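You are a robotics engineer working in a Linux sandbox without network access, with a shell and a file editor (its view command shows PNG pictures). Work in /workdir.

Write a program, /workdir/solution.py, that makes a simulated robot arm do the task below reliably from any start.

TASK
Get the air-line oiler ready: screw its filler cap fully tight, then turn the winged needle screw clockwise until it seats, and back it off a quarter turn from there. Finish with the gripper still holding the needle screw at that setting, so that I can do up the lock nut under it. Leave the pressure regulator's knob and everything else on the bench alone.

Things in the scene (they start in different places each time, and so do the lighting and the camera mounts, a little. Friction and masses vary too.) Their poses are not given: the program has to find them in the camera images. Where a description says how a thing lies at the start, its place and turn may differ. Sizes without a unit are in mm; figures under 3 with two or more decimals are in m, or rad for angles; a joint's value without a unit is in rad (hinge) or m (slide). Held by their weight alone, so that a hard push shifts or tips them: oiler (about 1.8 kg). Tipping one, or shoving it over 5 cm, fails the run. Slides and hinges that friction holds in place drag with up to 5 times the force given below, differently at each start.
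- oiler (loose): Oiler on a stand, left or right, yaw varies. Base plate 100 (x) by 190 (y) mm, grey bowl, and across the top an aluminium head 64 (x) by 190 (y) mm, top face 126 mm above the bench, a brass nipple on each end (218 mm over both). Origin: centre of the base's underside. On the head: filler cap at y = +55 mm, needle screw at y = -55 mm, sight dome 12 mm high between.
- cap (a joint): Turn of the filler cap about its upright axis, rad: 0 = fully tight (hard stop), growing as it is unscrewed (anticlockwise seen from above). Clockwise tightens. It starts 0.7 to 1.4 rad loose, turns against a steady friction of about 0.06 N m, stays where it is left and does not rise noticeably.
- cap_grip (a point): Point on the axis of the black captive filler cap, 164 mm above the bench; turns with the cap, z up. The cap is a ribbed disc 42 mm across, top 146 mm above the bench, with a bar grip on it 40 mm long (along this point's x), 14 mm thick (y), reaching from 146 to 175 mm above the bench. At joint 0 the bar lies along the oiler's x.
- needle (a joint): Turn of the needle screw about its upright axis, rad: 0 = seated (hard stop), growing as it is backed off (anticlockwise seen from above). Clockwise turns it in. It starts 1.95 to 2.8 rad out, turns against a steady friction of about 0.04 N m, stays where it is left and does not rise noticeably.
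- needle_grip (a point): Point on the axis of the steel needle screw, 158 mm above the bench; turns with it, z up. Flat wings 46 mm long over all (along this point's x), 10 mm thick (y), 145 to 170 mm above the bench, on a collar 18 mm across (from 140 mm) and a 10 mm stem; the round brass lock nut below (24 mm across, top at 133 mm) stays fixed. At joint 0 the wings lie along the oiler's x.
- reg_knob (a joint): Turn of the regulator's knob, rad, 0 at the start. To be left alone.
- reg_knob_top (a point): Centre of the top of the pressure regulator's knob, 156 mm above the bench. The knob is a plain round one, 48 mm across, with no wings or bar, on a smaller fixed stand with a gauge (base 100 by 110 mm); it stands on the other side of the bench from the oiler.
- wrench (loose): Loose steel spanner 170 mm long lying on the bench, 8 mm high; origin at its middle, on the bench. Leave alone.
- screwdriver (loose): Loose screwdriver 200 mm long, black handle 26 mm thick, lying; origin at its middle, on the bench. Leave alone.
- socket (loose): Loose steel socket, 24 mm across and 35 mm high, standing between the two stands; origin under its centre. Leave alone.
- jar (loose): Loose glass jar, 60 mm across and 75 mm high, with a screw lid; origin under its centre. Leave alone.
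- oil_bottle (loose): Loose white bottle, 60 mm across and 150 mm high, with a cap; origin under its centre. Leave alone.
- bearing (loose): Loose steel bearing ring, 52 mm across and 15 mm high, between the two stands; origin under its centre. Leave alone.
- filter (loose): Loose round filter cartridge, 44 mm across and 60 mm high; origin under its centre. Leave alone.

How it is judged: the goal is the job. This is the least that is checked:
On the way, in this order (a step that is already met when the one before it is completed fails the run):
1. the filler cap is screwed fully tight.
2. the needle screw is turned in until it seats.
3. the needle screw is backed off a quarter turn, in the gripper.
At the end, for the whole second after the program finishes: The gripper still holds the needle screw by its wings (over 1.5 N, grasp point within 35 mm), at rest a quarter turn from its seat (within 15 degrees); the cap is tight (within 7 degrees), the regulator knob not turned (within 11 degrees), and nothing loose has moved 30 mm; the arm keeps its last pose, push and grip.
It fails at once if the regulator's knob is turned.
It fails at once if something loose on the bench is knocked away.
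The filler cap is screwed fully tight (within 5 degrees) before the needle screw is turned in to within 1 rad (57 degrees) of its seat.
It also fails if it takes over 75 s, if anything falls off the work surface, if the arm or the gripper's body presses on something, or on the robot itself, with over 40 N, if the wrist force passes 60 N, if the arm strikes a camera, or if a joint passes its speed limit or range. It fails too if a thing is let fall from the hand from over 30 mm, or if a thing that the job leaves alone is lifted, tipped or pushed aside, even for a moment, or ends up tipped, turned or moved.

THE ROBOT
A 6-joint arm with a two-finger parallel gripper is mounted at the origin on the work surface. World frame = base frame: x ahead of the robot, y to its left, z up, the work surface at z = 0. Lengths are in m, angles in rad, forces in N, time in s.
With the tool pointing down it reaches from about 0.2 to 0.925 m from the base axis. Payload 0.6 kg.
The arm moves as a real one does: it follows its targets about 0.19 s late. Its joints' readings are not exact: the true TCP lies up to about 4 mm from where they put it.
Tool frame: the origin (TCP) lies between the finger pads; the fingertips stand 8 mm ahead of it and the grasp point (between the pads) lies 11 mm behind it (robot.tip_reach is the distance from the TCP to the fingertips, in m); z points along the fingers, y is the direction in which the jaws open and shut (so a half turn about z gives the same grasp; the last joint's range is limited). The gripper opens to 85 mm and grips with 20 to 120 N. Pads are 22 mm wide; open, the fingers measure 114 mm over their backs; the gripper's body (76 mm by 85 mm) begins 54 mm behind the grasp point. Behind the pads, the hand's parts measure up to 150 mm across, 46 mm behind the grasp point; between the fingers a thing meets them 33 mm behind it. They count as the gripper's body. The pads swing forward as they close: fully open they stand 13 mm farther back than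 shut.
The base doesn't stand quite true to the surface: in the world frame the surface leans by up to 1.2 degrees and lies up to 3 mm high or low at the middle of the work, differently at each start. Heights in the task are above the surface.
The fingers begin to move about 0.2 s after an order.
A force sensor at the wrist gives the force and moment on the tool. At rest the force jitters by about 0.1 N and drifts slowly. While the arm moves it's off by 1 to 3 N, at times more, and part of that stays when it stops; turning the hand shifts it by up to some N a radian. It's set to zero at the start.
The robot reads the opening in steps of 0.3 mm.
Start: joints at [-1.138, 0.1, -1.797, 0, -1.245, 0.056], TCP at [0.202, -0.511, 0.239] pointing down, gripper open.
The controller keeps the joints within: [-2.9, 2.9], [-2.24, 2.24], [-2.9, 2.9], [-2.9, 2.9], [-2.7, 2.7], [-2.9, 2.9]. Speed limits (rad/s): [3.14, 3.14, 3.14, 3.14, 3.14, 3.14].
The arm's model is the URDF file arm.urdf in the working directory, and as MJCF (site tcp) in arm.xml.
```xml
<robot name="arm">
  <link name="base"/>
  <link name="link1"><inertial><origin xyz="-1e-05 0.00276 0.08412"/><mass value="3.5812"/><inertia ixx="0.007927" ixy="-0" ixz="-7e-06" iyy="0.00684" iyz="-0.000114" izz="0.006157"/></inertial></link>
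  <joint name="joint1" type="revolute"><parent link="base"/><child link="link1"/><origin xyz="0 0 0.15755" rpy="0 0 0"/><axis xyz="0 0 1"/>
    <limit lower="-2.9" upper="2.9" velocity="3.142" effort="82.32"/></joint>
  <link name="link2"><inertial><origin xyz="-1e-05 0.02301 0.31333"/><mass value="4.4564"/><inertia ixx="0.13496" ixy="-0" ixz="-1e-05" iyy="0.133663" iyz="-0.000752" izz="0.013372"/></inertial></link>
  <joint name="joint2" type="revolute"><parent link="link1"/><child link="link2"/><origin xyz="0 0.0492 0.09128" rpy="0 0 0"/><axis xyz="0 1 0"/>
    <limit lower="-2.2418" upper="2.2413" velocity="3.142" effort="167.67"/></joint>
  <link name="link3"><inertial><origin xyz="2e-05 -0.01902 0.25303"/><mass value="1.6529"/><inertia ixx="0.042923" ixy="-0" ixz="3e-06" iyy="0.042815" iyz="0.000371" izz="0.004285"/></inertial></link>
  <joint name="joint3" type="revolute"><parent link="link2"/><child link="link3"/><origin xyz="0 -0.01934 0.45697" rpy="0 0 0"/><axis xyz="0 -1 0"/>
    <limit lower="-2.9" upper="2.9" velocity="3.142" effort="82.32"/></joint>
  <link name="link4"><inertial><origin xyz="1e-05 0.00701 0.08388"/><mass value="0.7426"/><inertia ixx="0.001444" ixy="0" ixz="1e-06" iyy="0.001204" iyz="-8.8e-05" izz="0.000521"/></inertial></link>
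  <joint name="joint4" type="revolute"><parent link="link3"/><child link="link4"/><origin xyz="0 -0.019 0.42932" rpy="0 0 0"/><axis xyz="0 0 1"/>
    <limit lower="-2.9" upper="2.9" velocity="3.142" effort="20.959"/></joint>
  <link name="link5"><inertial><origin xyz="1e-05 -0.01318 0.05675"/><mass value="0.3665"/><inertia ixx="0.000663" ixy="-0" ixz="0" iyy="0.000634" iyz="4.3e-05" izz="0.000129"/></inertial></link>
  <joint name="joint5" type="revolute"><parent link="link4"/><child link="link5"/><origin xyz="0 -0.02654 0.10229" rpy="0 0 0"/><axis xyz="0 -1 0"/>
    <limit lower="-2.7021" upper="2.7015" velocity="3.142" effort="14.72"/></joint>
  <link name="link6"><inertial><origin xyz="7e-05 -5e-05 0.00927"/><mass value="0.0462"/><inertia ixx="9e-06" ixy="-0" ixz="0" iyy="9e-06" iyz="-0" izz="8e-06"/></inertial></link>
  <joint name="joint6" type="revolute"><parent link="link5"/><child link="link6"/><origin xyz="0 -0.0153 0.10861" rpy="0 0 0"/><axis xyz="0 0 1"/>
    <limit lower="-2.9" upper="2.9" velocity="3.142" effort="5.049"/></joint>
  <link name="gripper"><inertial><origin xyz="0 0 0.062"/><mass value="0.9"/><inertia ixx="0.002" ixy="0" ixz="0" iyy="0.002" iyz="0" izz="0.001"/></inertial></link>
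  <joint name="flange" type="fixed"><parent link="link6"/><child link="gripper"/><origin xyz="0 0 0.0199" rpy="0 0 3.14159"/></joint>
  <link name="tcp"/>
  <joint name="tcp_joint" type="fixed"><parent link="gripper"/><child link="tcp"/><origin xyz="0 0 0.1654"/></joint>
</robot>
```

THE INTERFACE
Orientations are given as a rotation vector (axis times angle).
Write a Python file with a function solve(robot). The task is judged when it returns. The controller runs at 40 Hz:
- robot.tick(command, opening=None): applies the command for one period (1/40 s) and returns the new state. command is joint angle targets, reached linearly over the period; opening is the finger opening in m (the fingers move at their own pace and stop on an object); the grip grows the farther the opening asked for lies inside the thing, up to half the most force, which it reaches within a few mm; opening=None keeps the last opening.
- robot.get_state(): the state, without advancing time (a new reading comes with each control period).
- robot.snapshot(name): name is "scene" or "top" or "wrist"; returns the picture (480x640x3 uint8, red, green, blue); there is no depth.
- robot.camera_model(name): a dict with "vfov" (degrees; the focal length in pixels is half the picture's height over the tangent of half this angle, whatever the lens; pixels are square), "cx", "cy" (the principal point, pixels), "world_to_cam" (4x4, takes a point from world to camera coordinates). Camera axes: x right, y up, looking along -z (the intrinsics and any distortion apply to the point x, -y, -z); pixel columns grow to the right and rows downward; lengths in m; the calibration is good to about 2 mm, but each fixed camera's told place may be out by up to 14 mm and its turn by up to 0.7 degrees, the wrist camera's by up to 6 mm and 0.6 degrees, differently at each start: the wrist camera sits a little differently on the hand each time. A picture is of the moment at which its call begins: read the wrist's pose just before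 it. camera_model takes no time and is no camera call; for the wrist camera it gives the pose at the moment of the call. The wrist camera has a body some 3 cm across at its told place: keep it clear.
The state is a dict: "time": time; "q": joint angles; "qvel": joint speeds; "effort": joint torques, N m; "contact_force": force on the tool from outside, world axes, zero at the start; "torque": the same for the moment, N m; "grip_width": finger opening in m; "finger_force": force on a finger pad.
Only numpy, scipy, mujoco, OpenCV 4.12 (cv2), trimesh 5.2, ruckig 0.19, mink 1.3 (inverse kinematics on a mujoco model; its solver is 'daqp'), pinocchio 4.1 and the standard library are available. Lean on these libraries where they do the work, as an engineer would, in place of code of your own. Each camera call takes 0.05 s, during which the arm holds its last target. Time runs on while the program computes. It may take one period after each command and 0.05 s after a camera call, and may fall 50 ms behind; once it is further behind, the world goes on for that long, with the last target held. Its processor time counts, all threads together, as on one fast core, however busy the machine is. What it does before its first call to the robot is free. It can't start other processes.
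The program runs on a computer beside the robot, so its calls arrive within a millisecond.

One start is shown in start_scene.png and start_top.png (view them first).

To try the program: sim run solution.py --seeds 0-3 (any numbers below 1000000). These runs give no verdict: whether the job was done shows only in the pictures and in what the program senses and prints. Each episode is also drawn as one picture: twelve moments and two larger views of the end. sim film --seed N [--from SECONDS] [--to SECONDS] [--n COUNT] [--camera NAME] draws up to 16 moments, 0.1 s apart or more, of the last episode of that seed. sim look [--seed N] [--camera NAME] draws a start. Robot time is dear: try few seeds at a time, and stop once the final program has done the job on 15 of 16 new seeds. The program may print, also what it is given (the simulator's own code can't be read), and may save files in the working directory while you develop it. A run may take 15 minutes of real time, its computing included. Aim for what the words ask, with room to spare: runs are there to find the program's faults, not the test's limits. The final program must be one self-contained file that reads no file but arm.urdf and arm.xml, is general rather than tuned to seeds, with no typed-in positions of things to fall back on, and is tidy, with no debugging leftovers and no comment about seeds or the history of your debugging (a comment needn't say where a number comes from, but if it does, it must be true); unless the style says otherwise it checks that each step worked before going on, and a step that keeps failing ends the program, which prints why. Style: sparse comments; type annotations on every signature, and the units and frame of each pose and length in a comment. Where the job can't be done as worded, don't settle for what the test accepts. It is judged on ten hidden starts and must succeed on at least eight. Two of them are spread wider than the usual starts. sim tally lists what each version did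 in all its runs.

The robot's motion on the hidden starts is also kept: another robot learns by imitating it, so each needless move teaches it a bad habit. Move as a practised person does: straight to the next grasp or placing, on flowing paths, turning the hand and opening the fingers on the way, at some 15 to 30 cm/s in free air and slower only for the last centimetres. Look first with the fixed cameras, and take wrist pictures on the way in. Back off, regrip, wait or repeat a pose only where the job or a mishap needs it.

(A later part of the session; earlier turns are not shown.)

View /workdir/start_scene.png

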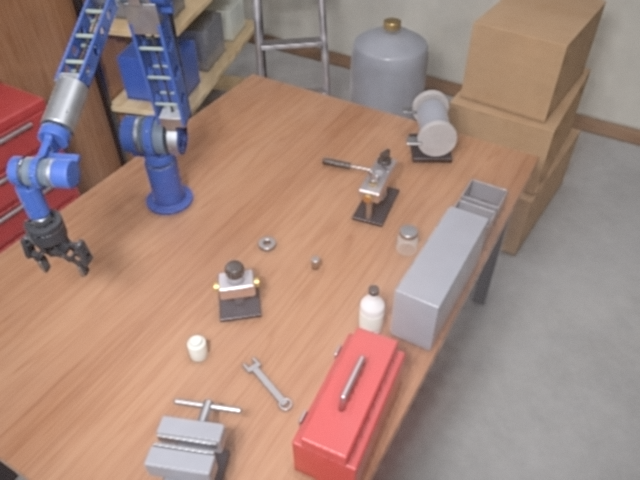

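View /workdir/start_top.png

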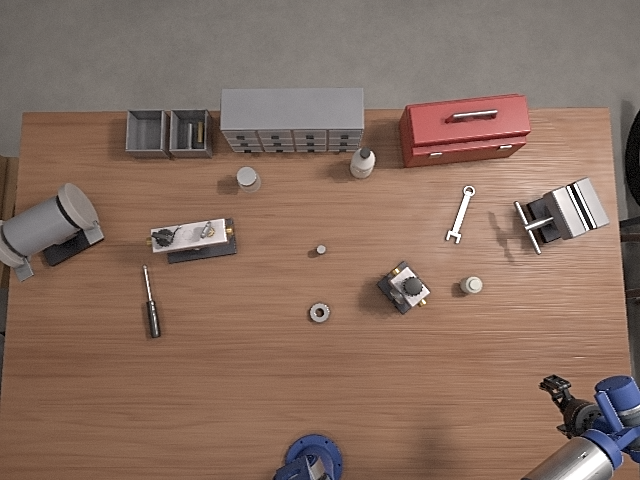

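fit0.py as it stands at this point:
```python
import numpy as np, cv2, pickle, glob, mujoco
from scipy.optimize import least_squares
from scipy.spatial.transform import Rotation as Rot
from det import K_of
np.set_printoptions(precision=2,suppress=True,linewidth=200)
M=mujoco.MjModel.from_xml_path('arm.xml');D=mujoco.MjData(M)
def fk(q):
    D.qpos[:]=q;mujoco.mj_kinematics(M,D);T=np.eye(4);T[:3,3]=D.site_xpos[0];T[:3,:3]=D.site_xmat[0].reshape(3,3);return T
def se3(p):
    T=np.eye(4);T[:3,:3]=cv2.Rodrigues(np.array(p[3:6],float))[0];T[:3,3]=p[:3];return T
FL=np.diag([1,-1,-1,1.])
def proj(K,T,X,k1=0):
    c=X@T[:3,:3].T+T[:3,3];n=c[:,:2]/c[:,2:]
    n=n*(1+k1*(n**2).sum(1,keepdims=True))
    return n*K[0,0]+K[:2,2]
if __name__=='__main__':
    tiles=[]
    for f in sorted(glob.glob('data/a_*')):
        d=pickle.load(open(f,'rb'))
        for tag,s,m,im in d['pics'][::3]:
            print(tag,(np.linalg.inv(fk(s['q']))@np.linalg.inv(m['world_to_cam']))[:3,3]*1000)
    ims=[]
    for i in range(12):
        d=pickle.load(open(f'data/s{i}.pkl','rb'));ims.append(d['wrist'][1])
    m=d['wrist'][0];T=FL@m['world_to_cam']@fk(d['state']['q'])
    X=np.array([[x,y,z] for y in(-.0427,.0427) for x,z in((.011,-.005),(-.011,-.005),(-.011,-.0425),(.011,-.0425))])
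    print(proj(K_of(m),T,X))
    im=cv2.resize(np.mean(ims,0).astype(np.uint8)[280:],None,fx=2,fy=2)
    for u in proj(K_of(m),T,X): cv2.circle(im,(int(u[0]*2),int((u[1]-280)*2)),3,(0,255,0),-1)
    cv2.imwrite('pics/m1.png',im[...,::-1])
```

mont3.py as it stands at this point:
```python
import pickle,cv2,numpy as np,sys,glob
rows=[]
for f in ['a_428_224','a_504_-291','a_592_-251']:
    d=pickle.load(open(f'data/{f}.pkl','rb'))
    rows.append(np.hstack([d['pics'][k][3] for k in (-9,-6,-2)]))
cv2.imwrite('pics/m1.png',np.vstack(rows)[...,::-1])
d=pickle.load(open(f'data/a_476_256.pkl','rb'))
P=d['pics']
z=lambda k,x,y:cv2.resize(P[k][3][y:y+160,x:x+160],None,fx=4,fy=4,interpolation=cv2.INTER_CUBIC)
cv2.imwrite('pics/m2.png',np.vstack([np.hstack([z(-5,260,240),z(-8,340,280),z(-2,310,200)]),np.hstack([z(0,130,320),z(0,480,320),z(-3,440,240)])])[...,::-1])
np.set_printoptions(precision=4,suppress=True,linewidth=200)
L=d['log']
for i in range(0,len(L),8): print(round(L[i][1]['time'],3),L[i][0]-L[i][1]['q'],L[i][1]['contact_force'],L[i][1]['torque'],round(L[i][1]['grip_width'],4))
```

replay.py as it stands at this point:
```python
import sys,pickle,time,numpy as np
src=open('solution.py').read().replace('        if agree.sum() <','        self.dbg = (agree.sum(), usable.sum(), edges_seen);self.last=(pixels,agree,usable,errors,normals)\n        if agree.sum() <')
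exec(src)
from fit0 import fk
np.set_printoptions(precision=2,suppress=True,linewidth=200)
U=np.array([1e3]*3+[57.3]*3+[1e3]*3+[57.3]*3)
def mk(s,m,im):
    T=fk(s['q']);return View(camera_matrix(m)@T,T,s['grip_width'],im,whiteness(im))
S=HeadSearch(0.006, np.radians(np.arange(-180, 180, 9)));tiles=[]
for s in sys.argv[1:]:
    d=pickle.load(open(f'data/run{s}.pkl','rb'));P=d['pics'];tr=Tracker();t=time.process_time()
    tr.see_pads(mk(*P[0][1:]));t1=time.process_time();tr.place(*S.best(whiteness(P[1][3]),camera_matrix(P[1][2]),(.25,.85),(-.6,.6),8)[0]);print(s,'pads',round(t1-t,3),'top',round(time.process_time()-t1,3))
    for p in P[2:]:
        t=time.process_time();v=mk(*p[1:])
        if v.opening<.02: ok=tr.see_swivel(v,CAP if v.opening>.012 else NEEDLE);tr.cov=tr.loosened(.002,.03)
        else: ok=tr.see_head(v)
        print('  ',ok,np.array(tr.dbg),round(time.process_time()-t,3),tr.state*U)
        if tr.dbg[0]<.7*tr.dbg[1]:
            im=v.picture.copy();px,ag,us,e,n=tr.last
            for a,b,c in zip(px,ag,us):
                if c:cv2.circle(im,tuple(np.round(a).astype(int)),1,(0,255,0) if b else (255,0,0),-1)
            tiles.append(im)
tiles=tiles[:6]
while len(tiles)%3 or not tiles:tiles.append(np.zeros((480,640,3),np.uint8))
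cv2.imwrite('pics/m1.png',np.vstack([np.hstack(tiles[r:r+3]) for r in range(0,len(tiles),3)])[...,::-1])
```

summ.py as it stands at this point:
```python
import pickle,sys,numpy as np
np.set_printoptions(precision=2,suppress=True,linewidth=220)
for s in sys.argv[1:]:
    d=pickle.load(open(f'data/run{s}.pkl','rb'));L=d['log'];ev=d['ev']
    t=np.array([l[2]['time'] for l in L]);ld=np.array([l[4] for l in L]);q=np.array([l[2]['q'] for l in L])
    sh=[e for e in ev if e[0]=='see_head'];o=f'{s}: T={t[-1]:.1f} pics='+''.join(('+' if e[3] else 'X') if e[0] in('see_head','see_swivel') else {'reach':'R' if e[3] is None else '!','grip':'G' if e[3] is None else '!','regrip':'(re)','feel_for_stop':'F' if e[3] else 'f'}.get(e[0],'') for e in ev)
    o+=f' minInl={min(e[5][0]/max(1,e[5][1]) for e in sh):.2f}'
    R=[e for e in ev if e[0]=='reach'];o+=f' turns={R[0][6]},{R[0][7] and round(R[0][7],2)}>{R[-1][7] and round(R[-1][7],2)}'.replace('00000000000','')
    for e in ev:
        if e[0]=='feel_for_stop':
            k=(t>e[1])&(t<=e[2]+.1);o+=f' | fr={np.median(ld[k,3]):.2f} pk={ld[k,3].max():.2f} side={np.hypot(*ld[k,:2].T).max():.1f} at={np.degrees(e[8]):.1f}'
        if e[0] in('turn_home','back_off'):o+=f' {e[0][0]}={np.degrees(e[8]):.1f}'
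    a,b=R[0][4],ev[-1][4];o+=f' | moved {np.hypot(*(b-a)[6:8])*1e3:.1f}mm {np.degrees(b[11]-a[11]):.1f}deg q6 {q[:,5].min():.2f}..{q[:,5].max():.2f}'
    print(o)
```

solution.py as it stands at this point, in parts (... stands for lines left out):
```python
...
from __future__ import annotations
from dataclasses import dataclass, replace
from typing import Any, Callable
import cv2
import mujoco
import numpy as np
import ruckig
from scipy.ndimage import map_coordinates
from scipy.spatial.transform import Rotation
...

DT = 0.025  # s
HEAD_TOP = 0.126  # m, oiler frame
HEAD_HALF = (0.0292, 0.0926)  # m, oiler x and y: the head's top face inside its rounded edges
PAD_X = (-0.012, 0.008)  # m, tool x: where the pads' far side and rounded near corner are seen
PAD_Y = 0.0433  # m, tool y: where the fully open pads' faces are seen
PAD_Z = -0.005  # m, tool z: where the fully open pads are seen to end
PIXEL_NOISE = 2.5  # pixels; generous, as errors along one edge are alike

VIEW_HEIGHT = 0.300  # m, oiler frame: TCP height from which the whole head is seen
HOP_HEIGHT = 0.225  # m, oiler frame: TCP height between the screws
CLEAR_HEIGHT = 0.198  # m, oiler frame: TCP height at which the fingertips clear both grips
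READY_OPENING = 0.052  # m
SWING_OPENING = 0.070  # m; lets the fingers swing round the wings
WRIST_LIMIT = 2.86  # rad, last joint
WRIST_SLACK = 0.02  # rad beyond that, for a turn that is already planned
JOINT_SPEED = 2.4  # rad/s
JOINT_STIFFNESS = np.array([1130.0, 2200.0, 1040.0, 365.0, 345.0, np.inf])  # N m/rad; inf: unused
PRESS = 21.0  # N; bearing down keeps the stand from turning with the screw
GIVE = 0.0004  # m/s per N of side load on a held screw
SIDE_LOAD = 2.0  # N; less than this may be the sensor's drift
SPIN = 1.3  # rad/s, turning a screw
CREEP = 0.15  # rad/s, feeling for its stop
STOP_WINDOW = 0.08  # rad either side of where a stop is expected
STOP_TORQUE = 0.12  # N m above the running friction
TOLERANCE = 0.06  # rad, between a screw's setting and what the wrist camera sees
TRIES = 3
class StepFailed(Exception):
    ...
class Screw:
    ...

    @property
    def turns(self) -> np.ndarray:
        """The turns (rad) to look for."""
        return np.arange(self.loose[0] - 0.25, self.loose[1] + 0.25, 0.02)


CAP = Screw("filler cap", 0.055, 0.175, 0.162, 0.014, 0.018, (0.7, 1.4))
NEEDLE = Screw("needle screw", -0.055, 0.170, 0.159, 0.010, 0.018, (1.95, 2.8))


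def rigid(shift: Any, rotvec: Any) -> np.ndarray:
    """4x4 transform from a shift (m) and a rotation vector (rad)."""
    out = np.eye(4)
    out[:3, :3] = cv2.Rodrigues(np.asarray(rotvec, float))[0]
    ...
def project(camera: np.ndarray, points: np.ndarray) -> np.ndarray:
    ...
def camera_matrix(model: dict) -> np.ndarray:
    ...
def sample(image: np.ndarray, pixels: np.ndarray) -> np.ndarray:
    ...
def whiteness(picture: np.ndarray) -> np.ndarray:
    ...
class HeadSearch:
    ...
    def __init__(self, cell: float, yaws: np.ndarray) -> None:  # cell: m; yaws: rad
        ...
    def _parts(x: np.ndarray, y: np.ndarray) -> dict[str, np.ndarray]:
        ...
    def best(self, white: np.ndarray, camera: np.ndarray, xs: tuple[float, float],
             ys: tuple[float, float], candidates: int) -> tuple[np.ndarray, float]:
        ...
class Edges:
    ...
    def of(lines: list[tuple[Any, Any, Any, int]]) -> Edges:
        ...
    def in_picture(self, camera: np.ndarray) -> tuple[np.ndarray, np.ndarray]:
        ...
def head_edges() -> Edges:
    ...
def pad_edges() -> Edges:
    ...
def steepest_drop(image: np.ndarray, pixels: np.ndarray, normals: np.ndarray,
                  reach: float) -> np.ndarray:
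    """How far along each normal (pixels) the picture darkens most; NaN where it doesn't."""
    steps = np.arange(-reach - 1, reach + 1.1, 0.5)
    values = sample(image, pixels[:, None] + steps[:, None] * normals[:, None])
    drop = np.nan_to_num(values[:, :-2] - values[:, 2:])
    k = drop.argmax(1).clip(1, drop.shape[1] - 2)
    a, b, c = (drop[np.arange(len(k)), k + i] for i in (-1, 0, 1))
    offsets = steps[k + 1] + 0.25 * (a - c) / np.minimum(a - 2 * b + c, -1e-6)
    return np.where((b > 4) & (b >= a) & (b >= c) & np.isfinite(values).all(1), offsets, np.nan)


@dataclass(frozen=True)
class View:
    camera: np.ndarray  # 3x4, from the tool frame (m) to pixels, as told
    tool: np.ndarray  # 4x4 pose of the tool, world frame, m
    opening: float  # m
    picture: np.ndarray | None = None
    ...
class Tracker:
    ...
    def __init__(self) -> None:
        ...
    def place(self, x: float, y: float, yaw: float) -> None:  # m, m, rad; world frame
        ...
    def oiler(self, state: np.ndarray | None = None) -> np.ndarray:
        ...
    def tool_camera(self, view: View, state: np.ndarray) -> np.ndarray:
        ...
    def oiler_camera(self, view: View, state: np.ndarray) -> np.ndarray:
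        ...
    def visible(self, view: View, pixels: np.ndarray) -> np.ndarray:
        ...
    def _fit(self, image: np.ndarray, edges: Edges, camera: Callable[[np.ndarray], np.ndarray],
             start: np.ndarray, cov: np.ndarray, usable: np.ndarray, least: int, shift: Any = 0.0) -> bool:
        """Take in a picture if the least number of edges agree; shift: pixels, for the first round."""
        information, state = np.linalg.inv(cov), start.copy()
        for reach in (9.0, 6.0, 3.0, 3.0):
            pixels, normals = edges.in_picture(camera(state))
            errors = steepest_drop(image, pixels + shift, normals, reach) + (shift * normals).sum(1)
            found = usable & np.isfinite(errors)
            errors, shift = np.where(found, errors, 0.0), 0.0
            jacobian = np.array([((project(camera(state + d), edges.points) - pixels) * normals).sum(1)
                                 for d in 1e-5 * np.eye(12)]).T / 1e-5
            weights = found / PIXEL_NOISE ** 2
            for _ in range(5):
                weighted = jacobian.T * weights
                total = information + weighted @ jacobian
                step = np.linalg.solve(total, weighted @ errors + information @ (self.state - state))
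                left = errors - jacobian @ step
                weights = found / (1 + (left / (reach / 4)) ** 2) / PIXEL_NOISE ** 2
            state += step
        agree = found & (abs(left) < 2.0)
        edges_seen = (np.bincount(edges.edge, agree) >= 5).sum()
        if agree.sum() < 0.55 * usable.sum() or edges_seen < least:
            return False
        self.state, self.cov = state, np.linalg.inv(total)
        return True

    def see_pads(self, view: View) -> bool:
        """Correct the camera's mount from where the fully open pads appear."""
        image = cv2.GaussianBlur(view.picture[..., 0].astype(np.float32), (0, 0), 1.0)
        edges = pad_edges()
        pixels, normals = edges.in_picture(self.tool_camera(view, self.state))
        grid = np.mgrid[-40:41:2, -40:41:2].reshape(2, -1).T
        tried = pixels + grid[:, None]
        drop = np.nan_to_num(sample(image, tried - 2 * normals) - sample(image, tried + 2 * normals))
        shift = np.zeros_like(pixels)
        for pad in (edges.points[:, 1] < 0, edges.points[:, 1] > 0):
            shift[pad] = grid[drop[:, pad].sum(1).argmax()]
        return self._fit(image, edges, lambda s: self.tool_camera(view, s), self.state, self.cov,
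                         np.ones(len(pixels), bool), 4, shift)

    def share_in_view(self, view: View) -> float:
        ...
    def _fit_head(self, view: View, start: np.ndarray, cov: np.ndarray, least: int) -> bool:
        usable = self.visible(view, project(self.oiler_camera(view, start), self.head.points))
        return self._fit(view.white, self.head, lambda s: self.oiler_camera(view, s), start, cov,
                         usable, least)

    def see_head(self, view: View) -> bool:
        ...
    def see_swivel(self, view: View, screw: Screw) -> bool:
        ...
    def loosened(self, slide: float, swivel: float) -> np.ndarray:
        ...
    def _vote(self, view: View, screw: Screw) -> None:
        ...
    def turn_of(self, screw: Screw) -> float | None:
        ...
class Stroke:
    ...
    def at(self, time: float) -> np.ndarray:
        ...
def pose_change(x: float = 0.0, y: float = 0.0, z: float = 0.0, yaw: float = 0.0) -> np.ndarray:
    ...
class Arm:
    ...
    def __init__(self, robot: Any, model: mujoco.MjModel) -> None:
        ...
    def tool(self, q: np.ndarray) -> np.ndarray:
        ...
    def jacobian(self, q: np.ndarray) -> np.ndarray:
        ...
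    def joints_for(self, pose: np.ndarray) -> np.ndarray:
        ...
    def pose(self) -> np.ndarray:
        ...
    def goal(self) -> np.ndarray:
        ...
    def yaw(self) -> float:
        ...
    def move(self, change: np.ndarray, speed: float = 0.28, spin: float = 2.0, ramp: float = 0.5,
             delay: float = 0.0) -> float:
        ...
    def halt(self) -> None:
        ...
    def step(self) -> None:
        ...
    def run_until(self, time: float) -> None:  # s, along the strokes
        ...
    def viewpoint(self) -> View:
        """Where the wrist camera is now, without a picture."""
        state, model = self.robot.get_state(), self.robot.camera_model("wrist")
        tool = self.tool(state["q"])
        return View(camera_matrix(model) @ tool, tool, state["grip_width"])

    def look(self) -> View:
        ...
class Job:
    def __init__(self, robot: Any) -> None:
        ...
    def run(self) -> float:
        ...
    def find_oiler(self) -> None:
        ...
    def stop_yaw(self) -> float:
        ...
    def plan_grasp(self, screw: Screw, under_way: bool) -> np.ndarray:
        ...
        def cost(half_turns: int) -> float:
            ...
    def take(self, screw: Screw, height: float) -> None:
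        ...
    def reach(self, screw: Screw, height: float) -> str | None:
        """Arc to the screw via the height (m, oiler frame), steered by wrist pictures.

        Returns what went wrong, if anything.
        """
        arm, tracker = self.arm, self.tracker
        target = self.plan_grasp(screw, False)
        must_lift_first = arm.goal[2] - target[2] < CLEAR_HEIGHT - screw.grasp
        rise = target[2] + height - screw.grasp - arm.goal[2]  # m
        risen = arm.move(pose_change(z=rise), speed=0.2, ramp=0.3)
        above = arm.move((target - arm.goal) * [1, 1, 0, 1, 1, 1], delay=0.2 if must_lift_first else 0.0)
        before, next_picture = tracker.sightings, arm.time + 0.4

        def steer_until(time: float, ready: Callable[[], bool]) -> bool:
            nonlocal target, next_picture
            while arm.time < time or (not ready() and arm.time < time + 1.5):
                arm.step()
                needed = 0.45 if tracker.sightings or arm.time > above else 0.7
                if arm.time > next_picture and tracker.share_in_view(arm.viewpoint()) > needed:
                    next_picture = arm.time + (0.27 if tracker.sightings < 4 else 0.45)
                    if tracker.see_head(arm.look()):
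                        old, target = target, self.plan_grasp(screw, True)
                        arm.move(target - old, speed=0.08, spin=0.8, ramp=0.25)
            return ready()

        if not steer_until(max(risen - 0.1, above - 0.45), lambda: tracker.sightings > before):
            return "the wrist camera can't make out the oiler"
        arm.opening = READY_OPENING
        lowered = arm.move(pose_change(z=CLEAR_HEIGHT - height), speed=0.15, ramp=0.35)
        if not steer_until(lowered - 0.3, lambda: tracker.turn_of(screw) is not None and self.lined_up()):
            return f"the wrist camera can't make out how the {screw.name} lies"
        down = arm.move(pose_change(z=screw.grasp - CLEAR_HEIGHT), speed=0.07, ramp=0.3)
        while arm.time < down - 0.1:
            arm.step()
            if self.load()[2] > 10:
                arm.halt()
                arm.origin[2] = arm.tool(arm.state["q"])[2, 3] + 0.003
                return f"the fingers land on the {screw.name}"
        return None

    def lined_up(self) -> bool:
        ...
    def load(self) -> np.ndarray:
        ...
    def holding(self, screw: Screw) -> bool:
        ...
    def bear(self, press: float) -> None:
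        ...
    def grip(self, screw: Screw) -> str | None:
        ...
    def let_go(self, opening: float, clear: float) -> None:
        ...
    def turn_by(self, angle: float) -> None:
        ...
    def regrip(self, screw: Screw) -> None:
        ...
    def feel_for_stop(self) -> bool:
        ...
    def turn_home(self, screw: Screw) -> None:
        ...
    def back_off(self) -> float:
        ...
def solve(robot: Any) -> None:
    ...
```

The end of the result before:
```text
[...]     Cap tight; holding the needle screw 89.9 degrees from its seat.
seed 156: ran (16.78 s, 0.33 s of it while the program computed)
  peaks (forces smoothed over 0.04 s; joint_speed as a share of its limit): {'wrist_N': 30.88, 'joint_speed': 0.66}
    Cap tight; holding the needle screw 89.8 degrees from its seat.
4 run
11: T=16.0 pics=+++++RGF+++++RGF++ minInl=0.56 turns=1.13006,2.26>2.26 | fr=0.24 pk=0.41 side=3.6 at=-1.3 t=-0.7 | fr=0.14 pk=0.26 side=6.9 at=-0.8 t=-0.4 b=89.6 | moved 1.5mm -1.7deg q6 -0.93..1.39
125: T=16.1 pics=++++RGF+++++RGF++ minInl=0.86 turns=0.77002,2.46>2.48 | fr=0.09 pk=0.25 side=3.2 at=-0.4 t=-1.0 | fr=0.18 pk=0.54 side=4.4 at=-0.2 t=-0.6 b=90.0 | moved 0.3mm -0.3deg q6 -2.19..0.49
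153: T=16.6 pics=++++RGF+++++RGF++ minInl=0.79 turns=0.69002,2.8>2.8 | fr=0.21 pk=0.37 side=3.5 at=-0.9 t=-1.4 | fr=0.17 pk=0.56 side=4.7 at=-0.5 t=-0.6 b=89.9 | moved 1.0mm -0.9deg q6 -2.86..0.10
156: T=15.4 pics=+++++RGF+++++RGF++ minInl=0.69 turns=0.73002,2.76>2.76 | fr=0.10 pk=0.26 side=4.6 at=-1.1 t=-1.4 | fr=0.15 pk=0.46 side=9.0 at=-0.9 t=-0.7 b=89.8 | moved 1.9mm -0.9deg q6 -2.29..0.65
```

```bash
cd /workdir; python show.py 156 11 | cut -c1-170
```

View /workdir/pics/m1.png

```text
seed 156
  find_oiler 0.0 0.43 None
  see_head 2.01 2.01 True [   4.75   -1.61   -2.33   -0.05    0.06   -0.01  578.51 -270.1     5.86    0.05    0.08  -53.87] [60.   63.    3.    0.46] [0.   2.76]
  see_head 2.28 2.28 True [   4.88   -1.32   -2.29    0.01    0.01    0.07  579.17 -270.18    7.25    0.2    -0.02  -54.05] [78.   88.    4.    0.46] [0.77 2.76]
  see_head 2.56 2.56 True [   5.12   -1.03   -2.17    0.08   -0.09    0.14  579.26 -269.84    6.88    0.32   -0.    -54.15] [80.   88.    4.    0.59] [0.77 2.76]
  see_head 2.83 2.83 True [   5.18   -0.99   -2.12    0.06   -0.11    0.19  579.17 -270.34    7.08    0.42   -0.11  -54.25] [64.   65.    3.    0.76] [0.73 2.76]
  see_head 3.11 3.11 True [   5.18   -1.28   -2.03   -0.07   -0.12    0.2   579.   -271.22    7.03    0.46   -0.18  -54.31] [41.   58.    2.    0.69] [0.73 2.76]
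  reach 0.43 3.78 None
  grip 3.78 4.43 None
  feel_for_stop 4.43 6.03 True
  see_swivel 6.08 6.08 True [   5.29   -1.44   -1.86   -0.13   -0.19    0.19  577.31 -273.73    6.81    0.45   -0.11  -54.06] [20.   31.    2.    0.55] [0.73 2.76]
  turn_home 4.43 6.08 None
  let_go 6.08 6.46 None
  see_head 6.91 6.91 True [   5.28   -1.44   -1.87   -0.13   -0.19    0.19  577.75 -273.66    6.83    0.47   -0.11  -54.08] [29.   42.    2.    0.48] [0.73 2.76]
  see_head 7.36 7.36 True [   5.13   -1.74   -1.81   -0.25   -0.15    0.17  577.53 -272.96    6.4     0.5     0.02  -54.21] [58.   64.    3.    0.41] [0.73 2.76]
  see_head 7.81 7.81 True [   5.59   -1.84   -1.13   -0.36   -0.44    0.23  576.58 -272.03    5.64    0.63    0.21  -54.32] [71.   82.    4.    0.46] [0.73 2.76]
  see_head 8.26 8.26 True [   5.78   -1.71   -0.85   -0.35   -0.56    0.28  575.97 -271.77    5.22    0.67    0.19  -54.44] [62.  76.   3.   0.6] [0.73 2.76]
  reach 6.46 9.28 None
  grip 9.28 9.96 None
  feel_for_stop 9.96 13.11 True
  see_swivel 13.16 13.16 True [   5.75   -1.72   -0.88   -0.36   -0.54    0.28  576.91 -271.11    5.15    0.67    0.18  -54.66] [31.   35.    2.    0.23] [0.73 2.76]
  turn_home 9.96 13.16 None
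  see_swivel 15.48 15.48 True [   5.78   -1.73   -0.85   -0.36   -0.56    0.28  577.12 -271.36    5.3     0.66    0.17  -55.24] [33.   33.    2.    0.21] [0.73 2.76]
  back_off 13.16 15.48 1.567283293320255
seed 11
  find_oiler 0.0 0.27 None
  see_head 2.82 2.82 True [  6.4   -2.04  -1.76   0.04   0.11  -0.14 557.02 152.45   4.37   0.15   0.06 -58.96] [51.   58.    3.    0.46] [0.  2.3]
  see_head 3.09 3.09 True [  6.62  -2.04  -1.57   0.04  -0.    -0.14 556.85 153.47   3.46   0.33  -0.05 -59.  ] [65.   88.    4.    0.65] [1.13 2.28]
  see_head 3.37 3.37 True [  6.81  -2.21  -1.37  -0.01  -0.1   -0.17 556.35 153.99   2.43   0.45  -0.02 -58.94] [49.   88.    2.    0.63] [1.13 2.26]
  see_head 3.64 3.64 True [  6.84  -1.71  -1.46   0.11  -0.09  -0.04 557.06 154.63   1.85   0.36   0.16 -58.98] [65.   74.    3.    1.34] [1.13 2.26]
  see_head 3.92 3.92 True [  6.83  -1.76  -1.46   0.08  -0.09  -0.03 557.71 153.6    1.46   0.33   0.18 -58.49] [54.   70.    3.    0.73] [1.13 2.26]
  reach 0.27 4.67 None
  grip 4.67 5.32 None
  feel_for_stop 5.32 7.27 True
  see_swivel 7.32 7.32 True [  6.87  -1.84  -1.37   0.05  -0.12  -0.04 556.97 152.3    1.27   0.31   0.24 -59.09] [30.  30.   2.   0.3] [1.13 2.26]
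  turn_home 5.32 7.32 None
  let_go 7.32 7.69 None
  see_head 8.14 8.14 True [  6.87  -1.87  -1.37   0.03  -0.12  -0.04 556.76 153.54   1.12   0.25   0.24 -59.84] [39.   44.    2.    0.17] [1.13 2.26]
  see_head 8.59 8.59 True [  6.75  -1.76  -1.55   0.08  -0.04  -0.03 556.63 153.29   1.06   0.25   0.17 -59.67] [49.   66.    3.    1.28] [1.13 2.26]
  see_head 9.04 9.04 True [  6.73  -1.86  -1.5   -0.02  -0.03   0.03 556.13 153.84  -0.77   0.41   0.18 -59.61] [62.   83.    4.    1.15] [1.13 2.26]
  see_head 9.49 9.49 True [  6.86  -1.61  -1.26   0.01  -0.13   0.11 555.57 154.5   -2.04   0.57   0.31 -59.68] [47.   75.    3.    1.18] [1.13 2.26]
  reach 7.69 10.29 None
  grip 10.29 10.97 None
  feel_for_stop 10.97 13.72 True
  see_swivel 13.77 13.77 True [  6.81  -1.62  -1.29   0.01  -0.11   0.11 557.1  154.74  -2.16   0.58   0.3  -60.1 ] [33.   36.    2.    0.16] [1.13 2.26]
  turn_home 10.97 13.77 None
  see_swivel 16.09 16.09 True [  6.73  -1.6   -1.37   0.02  -0.07   0.11 556.93 154.83  -2.56   0.61   0.3  -60.17] [28.  34.   2.   0.9] [1.13 2.26]
  back_off 13.77 16.09 1.5638817203473656
```

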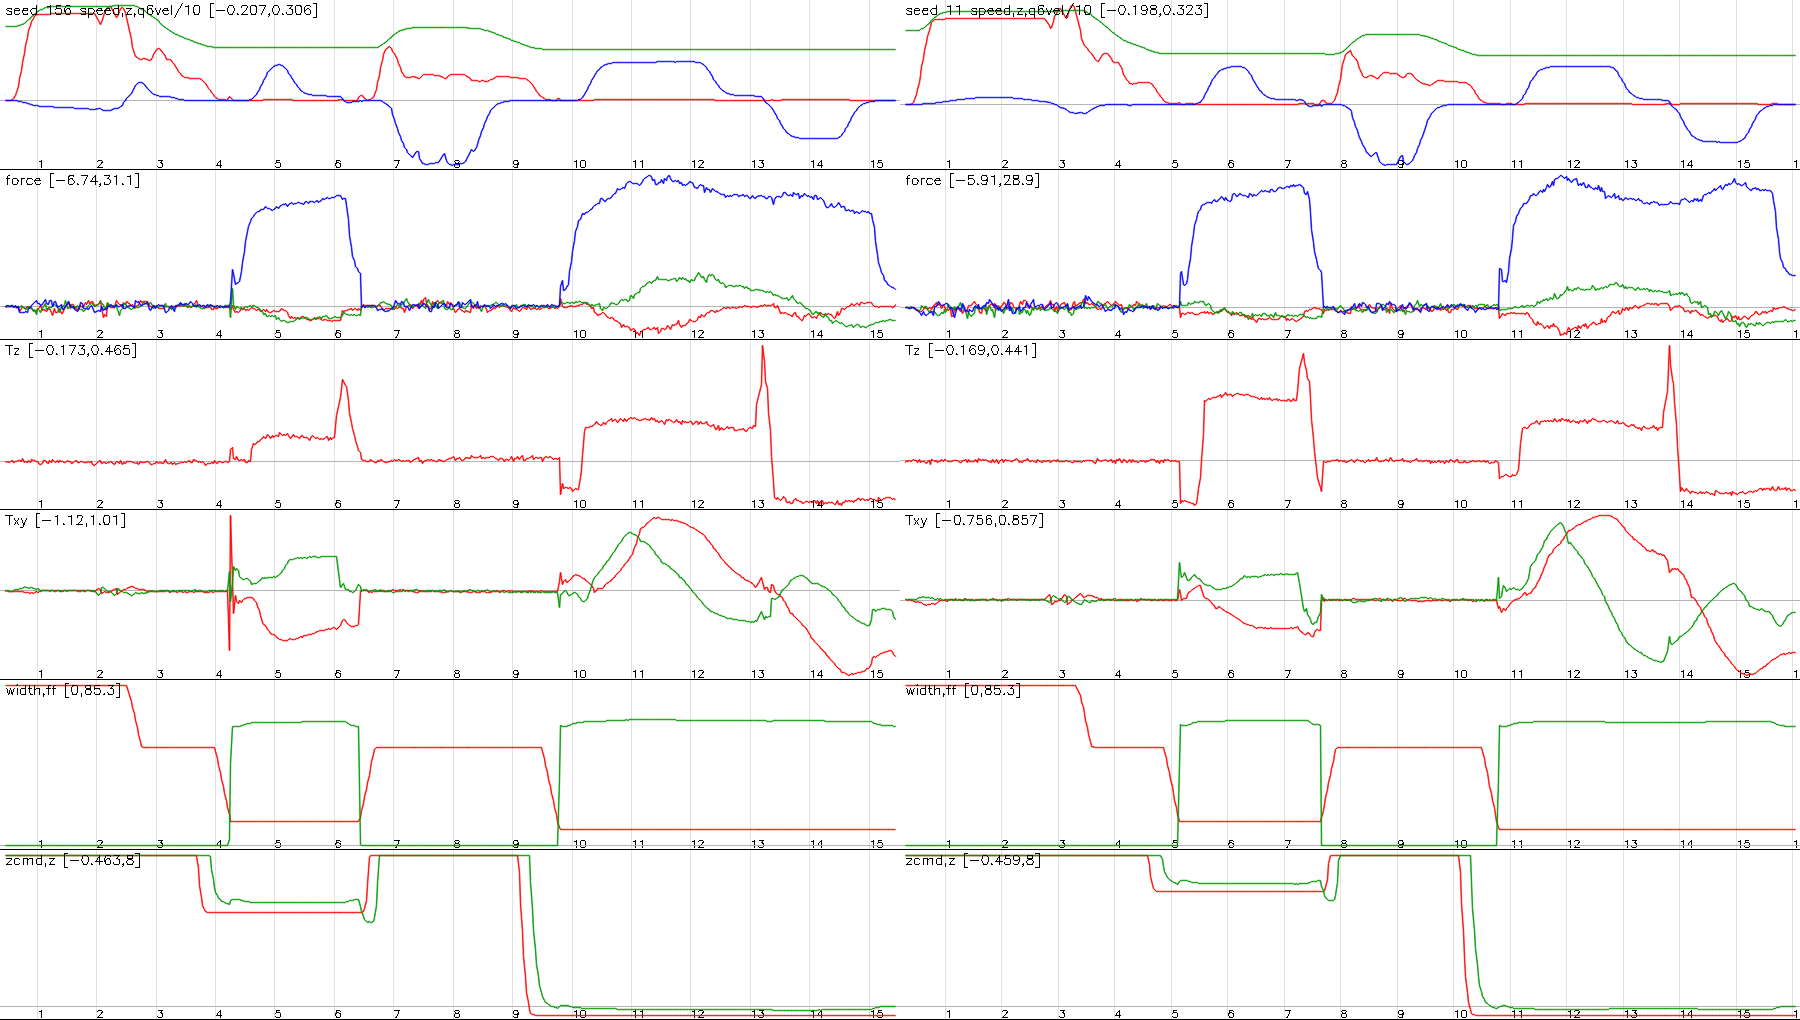

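```bash
cd /workdir; sed -i 's/if tr.dbg\[0\]<.7\*tr.dbg\[1\]:/if tr.dbg[0]<.8*tr.dbg[1]:/' replay.py; python replay.py 11 >/dev/null; python - <<'E'
import cv2,pickle,numpy as np
d=pickle.load(open('data/run11.pkl','rb'));im=d['pics'][4][3]
m=cv2.imread('pics/m1.png')
cv2.imwrite('pics/m2.png',cv2.resize(m[:480,640:1280],None,fx=2.5,fy=2.5,interpolation=cv2.INTER_CUBIC))
E
```

View /workdir/pics/m2.png

View /workdir/pics/m1.png

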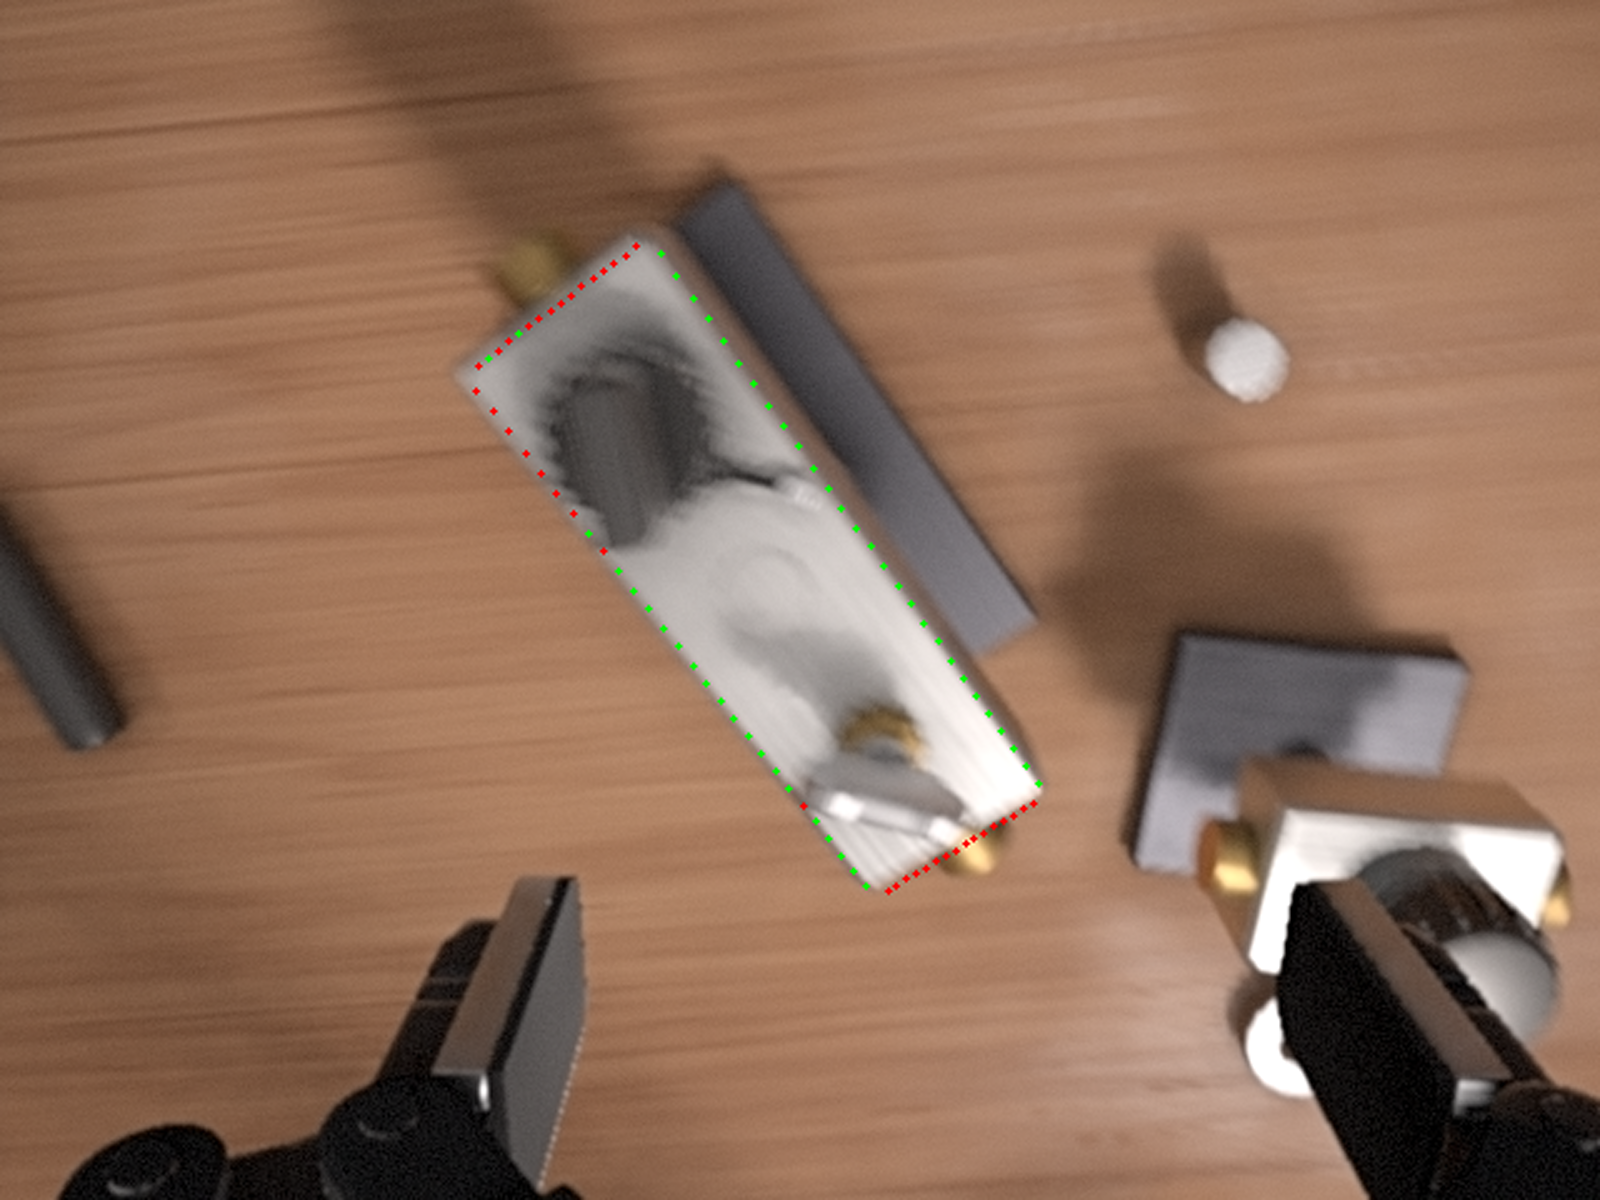

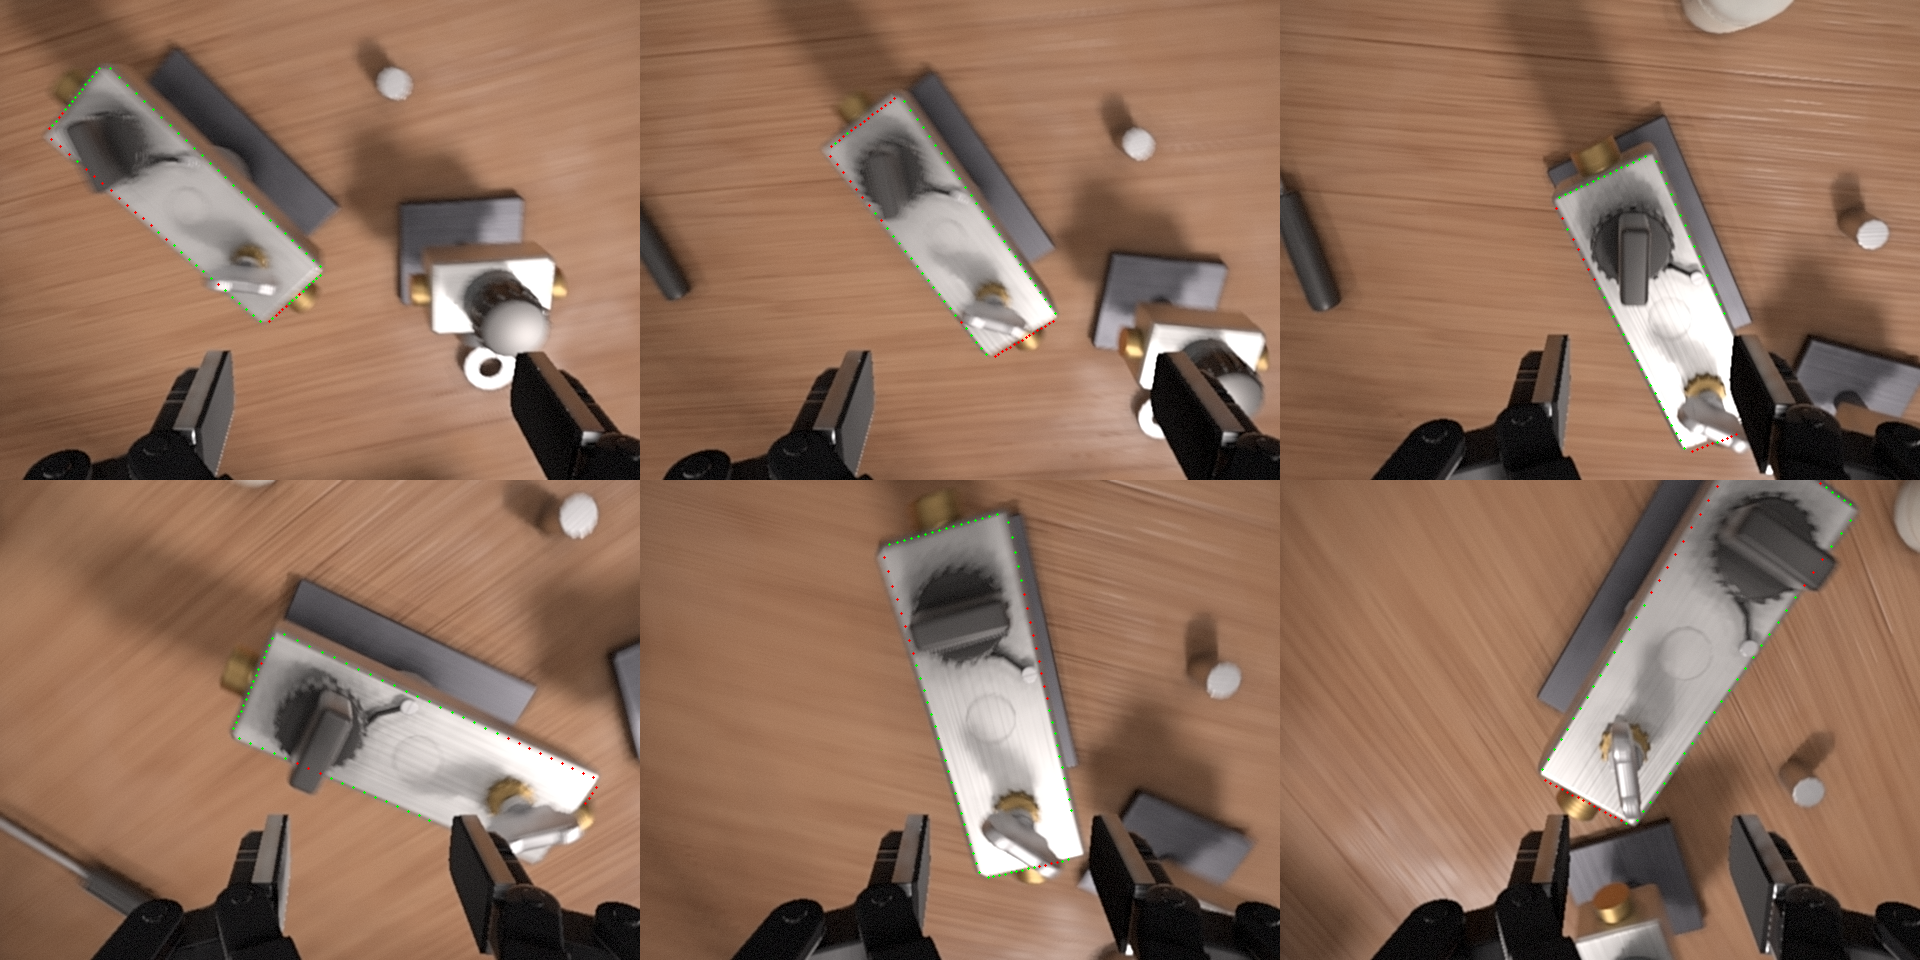

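```bash
cd /workdir; cp solution.py old.py; python - <<'E'
a=open('solution.py').read()
def R(o,n):
    global a
    assert o in a,o
    a=a.replace(o,n)
R('PIXEL_NOISE = 2.5  # pixels; generous, as errors along one edge are alike\n','PIXEL_NOISE = 2.5  # pixels; generous, as errors along one edge are alike\nEXPOSURE = 0.02  # s, allowed for motion blur\n')
R('''    opening: float  # m
    picture''','''    tool_later: np.ndarray  # the same one exposure later
    opening: float  # m
    picture''')
R('''        tool = self.tool(state["q"])
        return View(camera_matrix(model) @ tool, tool, state["grip_width"])''','''        tool, later = self.tool(state["q"]), self.tool(state["q"] + EXPOSURE * state["qvel"])
        return View(camera_matrix(model) @ tool, tool, later, state["grip_width"])''')
R('''least: int, shift: Any = 0.0) -> bool:
        """Take in a picture if the least number of edges agree; shift: pixels, for the first round."""
        information, state = np.linalg.inv(cov), start.copy()
        for reach in (9.0, 6.0, 3.0, 3.0):''','''least: int, blur: float = 0.0,
             shift: Any = 0.0) -> bool:
        """Take in a picture if the least number of edges agree; blur and first shift in pixels."""
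        information, state = np.linalg.inv(cov), start.copy()
        variance = PIXEL_NOISE ** 2 + (1.5 * blur) ** 2
        for reach in np.array([9.0, 6.0, 3.0, 3.0]) + 0.25 * blur:''')
R('found / PIXEL_NOISE ** 2','found / variance');R('** 2) / PIXEL_NOISE ** 2','** 2) / variance');R('(abs(left) < 2.0)','(abs(left) < 2.0 + 0.15 * blur)');R('bool), 4, shift)','bool), 4, shift=shift)')
R('''        usable = self.visible(view, project(self.oiler_camera(view, start), self.head.points))
        return self._fit(view.white, self.head, lambda s: self.oiler_camera(view, s), start, cov,
                         usable, least)''','''        pixels = project(self.oiler_camera(view, start), self.head.points)
        later = project(self.oiler_camera(replace(view, tool=view.tool_later), start), self.head.points)
        blur = float(np.linalg.norm(later - pixels, axis=1).mean())
        return self._fit(view.white, self.head, lambda s: self.oiler_camera(view, s), start, cov,
                         self.visible(view, pixels), least, blur)''')
R('0.175, 0.162,','0.175, 0.164,');R('0.170, 0.159,','0.170, 0.161,')
R('''        def steer_until(time: float, ready: Callable[[], bool]) -> bool:
            nonlocal target, next_picture
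''','''        def steer() -> None:
            nonlocal target
            if tracker.see_head(arm.look()):
                old, target = target, self.plan_grasp(screw, True)
                arm.move(target - old, speed=0.08, spin=0.8, ramp=0.25)

        def steer_until(time: float, ready: Callable[[], bool]) -> bool:
            nonlocal next_picture
''')
R('''                    if tracker.see_head(arm.look()):
                        old, target = target, self.plan_grasp(screw, True)
                        arm.move(target - old, speed=0.08, spin=0.8, ramp=0.25)
''','''                    steer()
''')
R('''        while arm.time < down - 0.1:
            arm.step()
''','''        arm.run_until(arm.time + 0.25)
        steer()  # the sharpest picture: the hand is slow now, and still above the grip
        while arm.time < down - 0.1:
            arm.step()
''')
open('solution.py','w').write(a)
E
cat > cmp.py <<'E'
import sys,pickle,numpy as np,old,solution as new
from fit0 import fk
np.set_printoptions(precision=1,suppress=True,linewidth=220)
S=new.HeadSearch(0.006, np.radians(np.arange(-180, 180, 9)))
for s in sys.argv[1:]:
  d=pickle.load(open(f'data/run{s}.pkl','rb'));P=d['pics']
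  for M in(old,new):
    def mk(st,m,im):
        T=fk(st['q']);x=[fk(st['q']+.02*st['qvel'])] if M is new else []
        return M.View(M.camera_matrix(m)@T,T,*x,st['grip_width'],im,M.whiteness(im))
    tr=M.Tracker();tr.see_pads(mk(*P[0][1:]));tr.place(*S.best(M.whiteness(P[1][3]),M.camera_matrix(P[1][2]),(.25,.85),(-.6,.6),8)[0]);z=[];o=''
    for p in P[2:]:
        v=mk(*p[1:])
        if v.opening<.02: ok=tr.see_swivel(v,M.CAP if v.opening>.012 else M.NEEDLE);tr.cov=tr.loosened(.002,.03)
        else: ok=tr.see_head(v)
        o+='+' if ok else 'X';z.append(tr.state[8]*1e3)
    print(s,M.__name__[:3],o,np.array(z),'cam',tr.state[:3]*1e3)
E
python cmp.py 11 156 125 153 5 6 7 2
```

```text
11 old ++++++++++++ [ 4.4  3.5  2.4  1.8  1.5  1.3  1.1  1.1 -0.8 -2.  -2.2 -2.6] cam [ 6.7 -1.6 -1.4]
11 sol ++++++++++++ [ 0.1  0.4  0.3 -0.2 -0.8 -1.4 -1.3 -1.3 -1.8 -3.  -3.1 -3.4] cam [ 6.5 -1.6 -1.8]
156 old ++++++++++++ [5.9 7.2 6.9 7.1 7.  6.8 6.8 6.4 5.6 5.2 5.1 5.3] cam [ 5.8 -1.7 -0.9]
156 sol ++++++++++++ [0.6 1.7 2.7 3.5 4.4 3.4 3.5 3.3 2.8 3.  3.  4.9] cam [ 5.2 -2.  -1.7]
125 old +++++++++++ [1.1 0.2 0.4 0.3 0.3 0.2 0.1 0.3 0.2 0.2 0.4] cam [ 1.3 -2.4  0. ]
125 sol +++++++++++ [ 0.  -0.1  0.1 -0.1 -0.2 -0.2 -0.3 -0.3 -0.3 -0.3  0.3] cam [ 1.4 -2.5  0.1]
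153 old +++++++++++ [ 1.8  0.5  0.4  0.4  0.1  0.  -0.1 -0.1  0.  -0.  -0.1] cam [ 0.5 -1.1  1.3]
153 sol +++++++++++ [ 0.3 -0.5 -0.4 -0.2 -0.6 -0.6 -0.7 -0.9 -0.9 -1.1 -0.6] cam [ 0.6 -1.4  1.2]
5 old ++++++++++++++ [ 2.2 -0.9 -2.  -2.3 -2.9 -3.  -2.9 -2.9 -3.1 -3.7 -4.  -4.2 -4.2 -4.2] cam [-2.1 -1.6 -3.1]
5 sol ++++++++++++++ [ 0.2 -0.5 -1.  -1.1 -2.3 -2.9 -2.8 -2.8 -2.9 -3.2 -3.6 -4.  -4.2 -4.3] cam [-2.2 -1.6 -3.1]
6 old ++++++++++++ [4.1 4.3 4.6 4.9 4.8 5.  5.2 5.4 5.3 5.4 5.3 5.7] cam [ 1.6 -2.1  3.8]
6 sol ++++++++++++ [0.3 1.2 2.4 3.5 3.6 3.7 3.7 3.7 3.7 3.8 3.8 5.1] cam [ 1.9 -2.2  3.9]
7 old +++++++++++++ [-0.8 -1.5 -1.2 -0.9 -1.  -0.9 -0.8 -0.6 -0.5 -0.5 -0.2 -0.3 -0. ] cam [1.5 2.  0.9]
7 sol +++++++++++++ [-0.1 -0.7 -1.1 -0.8 -0.9 -0.8 -1.  -0.9 -0.9 -0.9 -0.8 -1.1 -0.2] cam [1.7 1.3 1.3]
2 old ++++++++++++ [3.7 4.  3.8 3.6 3.5 3.5 3.2 3.  2.6 2.5 2.4 2.5] cam [ 6.5 -0.2 -0.4]
2 sol ++++++++++++ [0.8 1.9 2.1 2.1 1.9 2.  1.9 1.8 1.7 1.7 1.7 2.2] cam [ 6.3 -0.7 -0.5]
```

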